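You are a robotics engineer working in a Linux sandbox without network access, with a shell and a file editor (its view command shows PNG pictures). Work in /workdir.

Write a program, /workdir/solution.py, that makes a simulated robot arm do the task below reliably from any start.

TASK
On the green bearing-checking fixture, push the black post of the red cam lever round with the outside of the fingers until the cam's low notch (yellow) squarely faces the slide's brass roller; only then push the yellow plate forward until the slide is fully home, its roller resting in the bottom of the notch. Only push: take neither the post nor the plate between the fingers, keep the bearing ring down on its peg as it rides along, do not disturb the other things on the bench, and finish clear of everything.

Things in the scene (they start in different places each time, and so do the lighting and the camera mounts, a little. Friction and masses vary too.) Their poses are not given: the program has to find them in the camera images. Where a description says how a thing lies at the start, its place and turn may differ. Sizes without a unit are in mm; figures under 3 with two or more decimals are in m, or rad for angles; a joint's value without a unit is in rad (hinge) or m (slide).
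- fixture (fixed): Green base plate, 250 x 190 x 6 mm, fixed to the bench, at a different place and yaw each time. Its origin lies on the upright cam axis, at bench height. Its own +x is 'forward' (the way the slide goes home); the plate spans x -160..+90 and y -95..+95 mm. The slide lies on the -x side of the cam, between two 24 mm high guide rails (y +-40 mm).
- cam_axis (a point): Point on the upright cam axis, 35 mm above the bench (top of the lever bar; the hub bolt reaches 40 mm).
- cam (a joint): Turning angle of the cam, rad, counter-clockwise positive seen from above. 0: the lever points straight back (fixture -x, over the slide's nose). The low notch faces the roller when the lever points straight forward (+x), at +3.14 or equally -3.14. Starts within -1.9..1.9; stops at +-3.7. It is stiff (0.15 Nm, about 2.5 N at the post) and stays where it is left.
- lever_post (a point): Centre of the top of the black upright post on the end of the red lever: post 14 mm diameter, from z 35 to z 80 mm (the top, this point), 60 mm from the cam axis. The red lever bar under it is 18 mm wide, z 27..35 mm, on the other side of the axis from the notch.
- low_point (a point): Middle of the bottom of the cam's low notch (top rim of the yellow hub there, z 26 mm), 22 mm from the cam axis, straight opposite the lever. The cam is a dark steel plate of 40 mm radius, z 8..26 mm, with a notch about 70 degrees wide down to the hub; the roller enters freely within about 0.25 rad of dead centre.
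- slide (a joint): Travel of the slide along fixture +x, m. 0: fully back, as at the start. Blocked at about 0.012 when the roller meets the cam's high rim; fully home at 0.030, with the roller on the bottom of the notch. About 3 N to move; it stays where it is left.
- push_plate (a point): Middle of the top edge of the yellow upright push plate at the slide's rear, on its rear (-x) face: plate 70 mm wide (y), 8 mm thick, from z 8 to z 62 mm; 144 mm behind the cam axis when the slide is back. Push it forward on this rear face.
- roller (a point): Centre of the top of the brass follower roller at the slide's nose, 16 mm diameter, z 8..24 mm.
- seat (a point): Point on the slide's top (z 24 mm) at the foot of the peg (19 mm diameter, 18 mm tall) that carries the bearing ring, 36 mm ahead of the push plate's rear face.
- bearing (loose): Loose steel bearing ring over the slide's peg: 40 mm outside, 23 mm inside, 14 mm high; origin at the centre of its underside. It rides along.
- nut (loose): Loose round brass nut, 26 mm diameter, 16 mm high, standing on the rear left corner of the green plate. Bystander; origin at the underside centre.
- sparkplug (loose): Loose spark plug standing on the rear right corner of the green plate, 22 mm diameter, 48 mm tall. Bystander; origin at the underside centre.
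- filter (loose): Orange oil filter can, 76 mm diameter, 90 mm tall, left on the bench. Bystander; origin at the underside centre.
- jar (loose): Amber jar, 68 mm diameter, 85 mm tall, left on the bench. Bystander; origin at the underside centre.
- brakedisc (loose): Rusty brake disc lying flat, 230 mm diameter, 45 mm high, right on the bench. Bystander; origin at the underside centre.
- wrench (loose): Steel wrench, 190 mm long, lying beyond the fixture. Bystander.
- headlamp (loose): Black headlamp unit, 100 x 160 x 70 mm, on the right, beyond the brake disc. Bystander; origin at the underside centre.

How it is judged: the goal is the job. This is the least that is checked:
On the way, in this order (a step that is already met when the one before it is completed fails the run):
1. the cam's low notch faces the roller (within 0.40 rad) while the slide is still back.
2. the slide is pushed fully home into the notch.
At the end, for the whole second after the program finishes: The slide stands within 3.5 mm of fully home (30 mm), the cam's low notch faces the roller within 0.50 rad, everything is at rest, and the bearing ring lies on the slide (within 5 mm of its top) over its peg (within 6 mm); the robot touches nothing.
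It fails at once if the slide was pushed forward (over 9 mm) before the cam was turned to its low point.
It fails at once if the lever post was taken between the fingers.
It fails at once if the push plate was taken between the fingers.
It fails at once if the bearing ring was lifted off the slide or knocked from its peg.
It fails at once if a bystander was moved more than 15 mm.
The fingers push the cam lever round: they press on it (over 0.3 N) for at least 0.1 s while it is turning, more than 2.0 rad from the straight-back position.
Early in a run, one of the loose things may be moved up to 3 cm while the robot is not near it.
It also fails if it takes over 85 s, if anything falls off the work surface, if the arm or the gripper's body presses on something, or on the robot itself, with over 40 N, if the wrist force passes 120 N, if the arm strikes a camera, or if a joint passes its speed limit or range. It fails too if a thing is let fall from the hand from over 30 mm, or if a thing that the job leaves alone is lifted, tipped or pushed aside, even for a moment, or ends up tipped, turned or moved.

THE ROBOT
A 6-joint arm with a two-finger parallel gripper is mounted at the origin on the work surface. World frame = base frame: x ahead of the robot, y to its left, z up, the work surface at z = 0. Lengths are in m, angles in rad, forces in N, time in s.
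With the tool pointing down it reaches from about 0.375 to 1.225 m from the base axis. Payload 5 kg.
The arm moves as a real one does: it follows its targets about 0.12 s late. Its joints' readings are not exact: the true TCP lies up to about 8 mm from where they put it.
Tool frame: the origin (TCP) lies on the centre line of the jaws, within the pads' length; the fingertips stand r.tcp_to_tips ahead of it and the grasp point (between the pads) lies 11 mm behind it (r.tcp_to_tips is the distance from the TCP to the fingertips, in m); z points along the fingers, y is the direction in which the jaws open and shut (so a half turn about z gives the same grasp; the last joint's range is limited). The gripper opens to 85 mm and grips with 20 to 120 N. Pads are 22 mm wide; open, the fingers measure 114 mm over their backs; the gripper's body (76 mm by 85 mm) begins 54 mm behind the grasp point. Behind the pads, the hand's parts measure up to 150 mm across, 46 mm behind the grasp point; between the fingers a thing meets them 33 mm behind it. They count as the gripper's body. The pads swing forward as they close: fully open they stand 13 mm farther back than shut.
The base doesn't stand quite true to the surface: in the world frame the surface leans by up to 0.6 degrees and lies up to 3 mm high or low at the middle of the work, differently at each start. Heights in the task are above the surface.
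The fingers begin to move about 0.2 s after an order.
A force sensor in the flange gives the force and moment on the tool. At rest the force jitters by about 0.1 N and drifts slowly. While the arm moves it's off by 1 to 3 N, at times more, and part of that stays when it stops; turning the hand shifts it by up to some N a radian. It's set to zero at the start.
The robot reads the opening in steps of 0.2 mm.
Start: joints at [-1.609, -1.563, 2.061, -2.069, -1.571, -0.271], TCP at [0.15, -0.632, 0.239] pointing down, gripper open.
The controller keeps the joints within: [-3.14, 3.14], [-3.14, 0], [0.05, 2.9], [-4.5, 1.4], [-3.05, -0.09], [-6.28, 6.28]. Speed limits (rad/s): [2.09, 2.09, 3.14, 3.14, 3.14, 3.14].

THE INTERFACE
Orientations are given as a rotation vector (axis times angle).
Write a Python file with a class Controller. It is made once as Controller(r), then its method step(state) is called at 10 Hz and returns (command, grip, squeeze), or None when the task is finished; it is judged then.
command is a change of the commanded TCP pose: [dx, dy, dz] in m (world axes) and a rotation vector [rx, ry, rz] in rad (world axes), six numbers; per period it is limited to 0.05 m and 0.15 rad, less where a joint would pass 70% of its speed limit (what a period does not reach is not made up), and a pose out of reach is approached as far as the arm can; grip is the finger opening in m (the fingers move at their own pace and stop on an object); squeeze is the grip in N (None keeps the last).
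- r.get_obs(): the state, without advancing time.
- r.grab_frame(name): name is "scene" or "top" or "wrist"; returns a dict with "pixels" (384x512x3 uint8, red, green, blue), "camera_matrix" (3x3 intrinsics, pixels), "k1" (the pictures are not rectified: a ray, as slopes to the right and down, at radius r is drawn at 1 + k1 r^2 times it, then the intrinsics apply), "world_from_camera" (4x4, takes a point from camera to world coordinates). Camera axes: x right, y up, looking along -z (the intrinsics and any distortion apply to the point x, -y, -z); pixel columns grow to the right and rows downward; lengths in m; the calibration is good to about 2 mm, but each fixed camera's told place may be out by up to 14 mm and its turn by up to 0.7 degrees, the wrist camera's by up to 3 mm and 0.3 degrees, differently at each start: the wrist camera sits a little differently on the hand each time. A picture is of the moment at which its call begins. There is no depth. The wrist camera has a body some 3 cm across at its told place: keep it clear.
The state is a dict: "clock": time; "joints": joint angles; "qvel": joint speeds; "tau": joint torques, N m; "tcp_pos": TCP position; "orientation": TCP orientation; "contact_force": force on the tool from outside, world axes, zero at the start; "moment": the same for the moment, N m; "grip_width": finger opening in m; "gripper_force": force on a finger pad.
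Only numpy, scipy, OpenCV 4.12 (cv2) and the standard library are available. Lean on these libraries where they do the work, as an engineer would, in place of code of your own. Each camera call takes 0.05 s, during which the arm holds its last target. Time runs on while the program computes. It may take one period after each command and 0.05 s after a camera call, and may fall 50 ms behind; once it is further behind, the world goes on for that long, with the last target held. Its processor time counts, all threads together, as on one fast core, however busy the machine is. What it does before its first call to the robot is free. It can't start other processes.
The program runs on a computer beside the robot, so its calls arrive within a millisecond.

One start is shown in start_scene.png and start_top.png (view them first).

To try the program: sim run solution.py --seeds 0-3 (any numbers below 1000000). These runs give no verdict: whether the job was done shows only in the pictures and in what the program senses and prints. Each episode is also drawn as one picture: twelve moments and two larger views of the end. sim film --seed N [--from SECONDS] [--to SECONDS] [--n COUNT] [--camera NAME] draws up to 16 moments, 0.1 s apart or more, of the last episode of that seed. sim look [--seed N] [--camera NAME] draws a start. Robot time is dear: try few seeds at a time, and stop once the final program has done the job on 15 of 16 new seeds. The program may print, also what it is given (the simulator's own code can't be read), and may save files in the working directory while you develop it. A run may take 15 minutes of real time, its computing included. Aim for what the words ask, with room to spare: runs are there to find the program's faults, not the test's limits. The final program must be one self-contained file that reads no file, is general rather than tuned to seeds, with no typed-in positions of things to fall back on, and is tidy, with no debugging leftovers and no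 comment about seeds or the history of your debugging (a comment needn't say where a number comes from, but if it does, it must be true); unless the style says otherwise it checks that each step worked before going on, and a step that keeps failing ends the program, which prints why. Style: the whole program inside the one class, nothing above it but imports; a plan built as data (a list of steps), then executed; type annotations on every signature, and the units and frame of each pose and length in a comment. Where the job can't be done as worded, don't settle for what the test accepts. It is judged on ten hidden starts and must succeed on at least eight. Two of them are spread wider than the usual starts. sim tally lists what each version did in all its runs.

View /workdir/start_scene.png

View /workdir/start_top.png

```bash
cd /workdir; ls -la; sim --help; sim run --help; sim look --help; sim film --help; python3 -V; nproc
```

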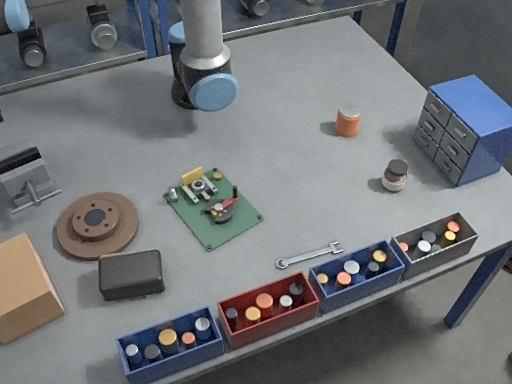

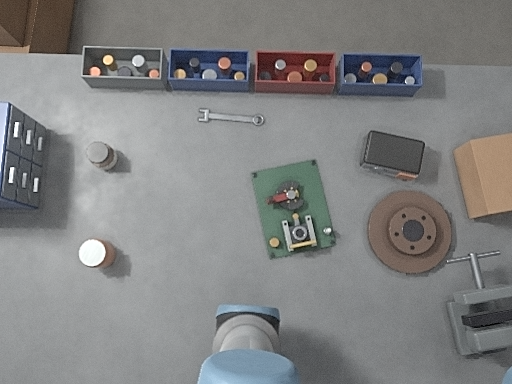

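```text
total 576
drwxr-xr-x  3 agent agent   4096 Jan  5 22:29 .
drwxr-xr-x 23 root  root    4096 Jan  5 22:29 ..
drwxr-xr-x  2 agent agent   4096 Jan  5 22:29 pics
-rw-r--r--  1 agent agent 288010 Jan  1  1970 start_scene.png
-rw-r--r--  1 agent agent 282747 Jan  1  1970 start_top.png
usage: sim [-h] {run,look,film,tally} ...

positional arguments:
  {run,look,film,tally}

options:
  -h, --help            show this help message and exit
usage: sim run [-h] [--seeds SEEDS] [--film] program

positional arguments:
  program

options:
  -h, --help     show this help message and exit
  --seeds SEEDS
  --film
usage: sim look [-h] [--seed SEED] [--camera CAMERA]

options:
  -h, --help       show this help message and exit
  --seed SEED
  --camera CAMERA
usage: sim film [-h] [--seed SEED] [--from START] [--to STOP] [--n N]
                [--camera CAMERA]

options:
  -h, --help       show this help message and exit
  --seed SEED
  --from START
  --to STOP
  --n N
  --camera CAMERA
Python 3.13.15
4
```

```bash
cd /workdir; ls -la pics; sim tally; for s in 0 1 2 3 4 5 6 7; do sim look --seed $s --camera top; done; sim look --seed 0 --camera wrist; ls pics; python3 -c "import cv2,scipy,numpy;print(cv2.__version__,scipy.__version__)"; python3 -c "import matplotlib"
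```

```text
total 8
drwxr-xr-x 2 agent agent 4096 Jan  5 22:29 .
drwxr-xr-x 3 agent agent 4096 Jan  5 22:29 ..
no runs yet
picture: /workdir/pics/look_1.png
picture: /workdir/pics/look_2.png
picture: /workdir/pics/look_3.png
picture: /workdir/pics/look_4.png
picture: /workdir/pics/look_5.png
picture: /workdir/pics/look_6.png
picture: /workdir/pics/look_7.png
picture: /workdir/pics/look_8.png
picture: /workdir/pics/look_9.png
look_1.png
look_2.png
look_3.png
look_4.png
look_5.png
look_6.png
look_7.png
look_8.png
look_9.png
4.12.0 1.16.1
Traceback (most recent call last):
  File "<string>", line 1, in <module>
    import matplotlib
ModuleNotFoundError: No module named 'matplotlib'
```

```bash
cd /workdir; python3 -c "
import cv2,numpy as np
im=[cv2.imread(f'pics/look_{i}.png') for i in range(1,10)]
print([i.shape for i in im])
cv2.imwrite('pics/m.png',np.vstack([np.hstack(im[i:i+3]) for i in (0,3,6)]))"
```

View /workdir/pics/m.png

```text
[(384, 512, 3), (384, 512, 3), (384, 512, 3), (384, 512, 3), (384, 512, 3), (384, 512, 3), (384, 512, 3), (384, 512, 3), (384, 512, 3)]
```

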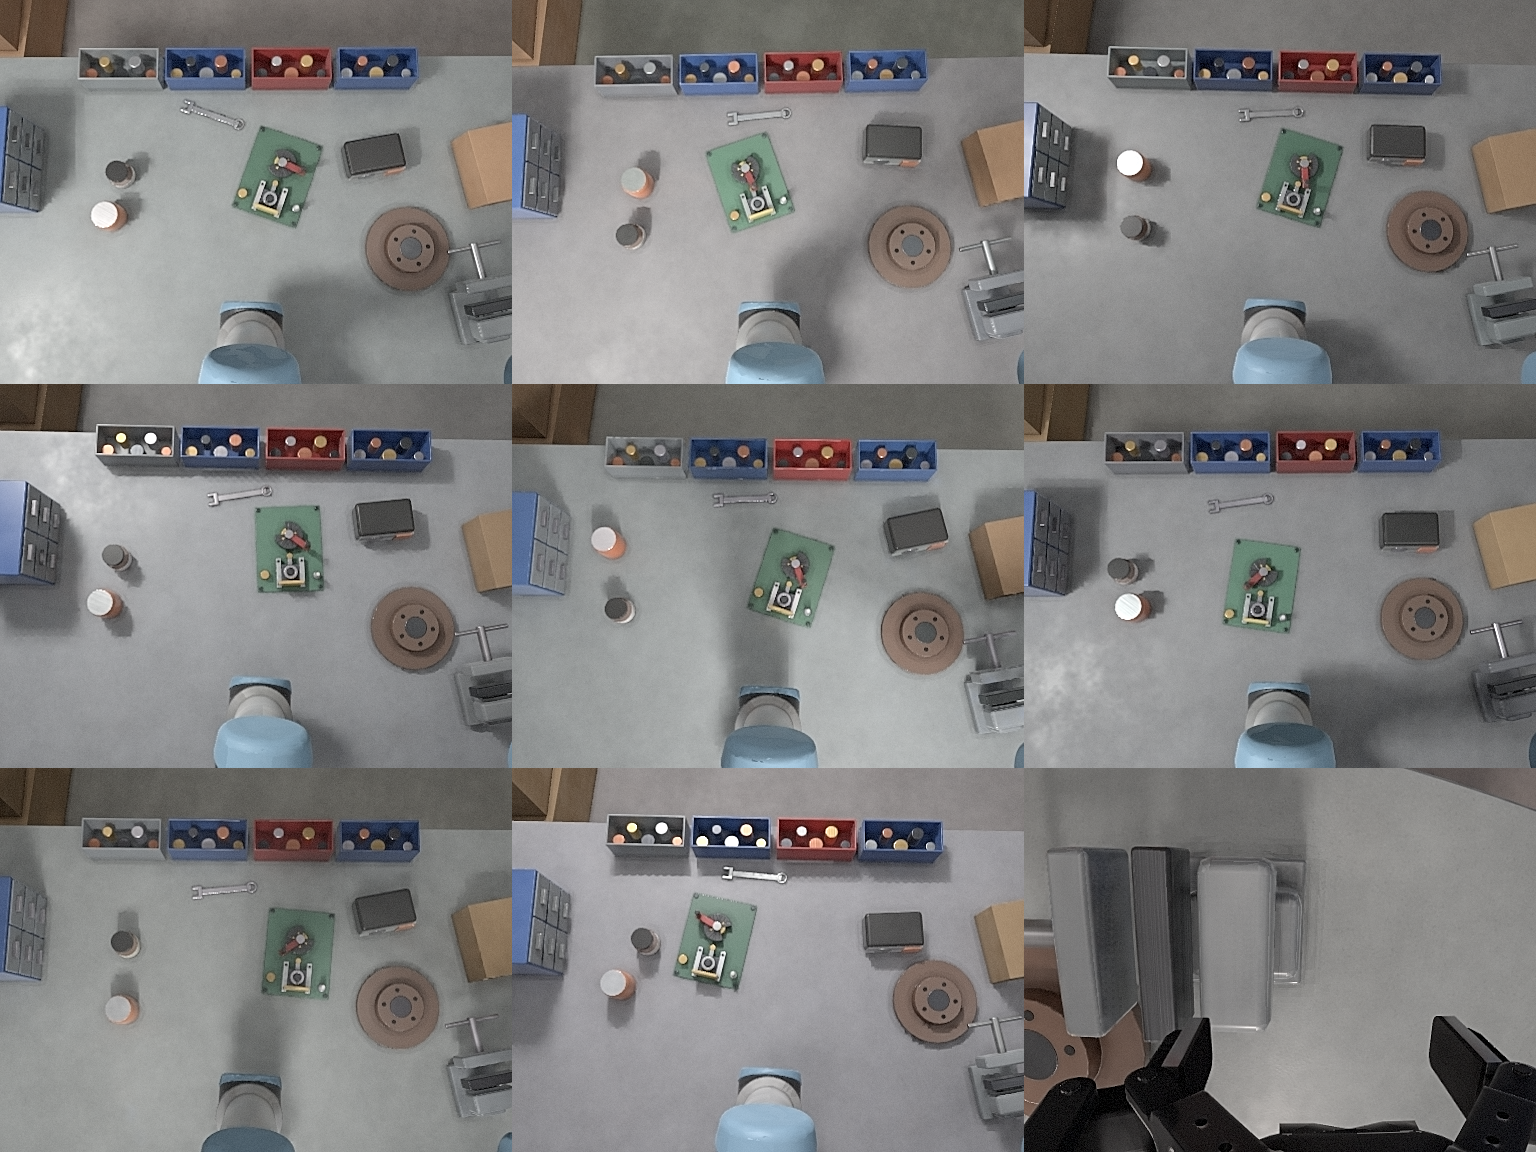

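```bash
cd /workdir; mkdir -p dev; cat > dev/p0.py <<'E'
import numpy as np
from scipy.spatial.transform import Rotation as R
class Controller:
    def __init__(s,r): s.r=r
    def step(s,st):
        np.set_printoptions(precision=4,suppress=True)
        print(st, s.r.tcp_to_tips)
        T=np.eye(4);T[:3,:3]=R.from_rotvec(st['orientation']).as_matrix();T[:3,3]=st['tcp_pos'];print(T)
        for n in('scene','top','wrist'):
            f=s.r.grab_frame(n);print(n,f['camera_matrix'],f['k1'],f['world_from_camera'],sep='\n')
        print(np.linalg.inv(T)@f['world_from_camera'])
        return None
E
sim run dev/p0.py --seeds 0
```

```text
seed 0: ran (1.45 s)
  peaks (forces smoothed over 0.04 s; joint_speed as a share of its limit): {'wrist_N': 0.04, 'joint_speed': 0.0}
  printed:
    {'clock': 0.0, 'joints': array([-1.609 , -1.5633,  2.0612, -2.0688, -1.5708, -0.271 ]), 'qvel': array([ 0.0025, -0.001 , -0.0029, -0.0025, -0.0008, -0.0004]), 'tau': array([ -0.1219, -41.6615, -41.4011,  -4.1557,  -0.0022,   0.0191]), 'tcp_pos': array([ 0.1499, -0.6325,  0.2393]), 'orientation': array([ 2.4643, -1.9484,  0.0001]), 'contact_force': array([0., 0., 0.]), 'moment': array([-0.    , -0.0007,  0.0004]), 'gripper_force': 0.0, 'grip_width': 0.08541} 0.008
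    [[ 0.2307 -0.973  -0.      0.1499]
     [-0.973  -0.2307 -0.0001 -0.6325]
     [ 0.0001  0.     -1.      0.2393]
     [ 0.      0.      0.      1.    ]]
    scene
    [[488.9617   0.     262.0162]
     [  0.     488.9617 188.7184]
     [  0.       0.       1.    ]]
    -0.11002091573436745
    [[ 0.3902 -0.705   0.5923  1.3735]
     [ 0.9207  0.2903 -0.2609 -0.3657]
     [ 0.012   0.6471  0.7623  1.1558]
     [ 0.      0.      0.      1.    ]]
    top
    [[501.5509   0.     255.2578]
     [  0.     501.5509 189.0775]
     [  0.       0.       1.    ]]
    0.010828197660015417
    [[-0.013   0.9883 -0.1522  0.3552]
     [-0.9999 -0.0136 -0.0029 -0.0224]
     [-0.0049  0.1521  0.9884  1.4164]
     [ 0.      0.      0.      1.    ]]
    wrist
    [[370.2523   0.     262.6126]
     [  0.     370.2523 188.647 ]
     [  0.       0.       1.    ]]
    -0.10469164188411367
    [[-0.9728  0.2238  0.0598  0.178 ]
     [-0.2316 -0.9392 -0.2534 -0.6938]
     [-0.0006 -0.2603  0.9655  0.375 ]
     [ 0.      0.      0.      1.    ]]
    [[ 0.0009  0.9655  0.2604  0.0661]
     [ 1.     -0.0011  0.0003 -0.0131]
     [ 0.0006  0.2604 -0.9655 -0.1356]
     [ 0.      0.      0.      1.    ]]
1 run
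```

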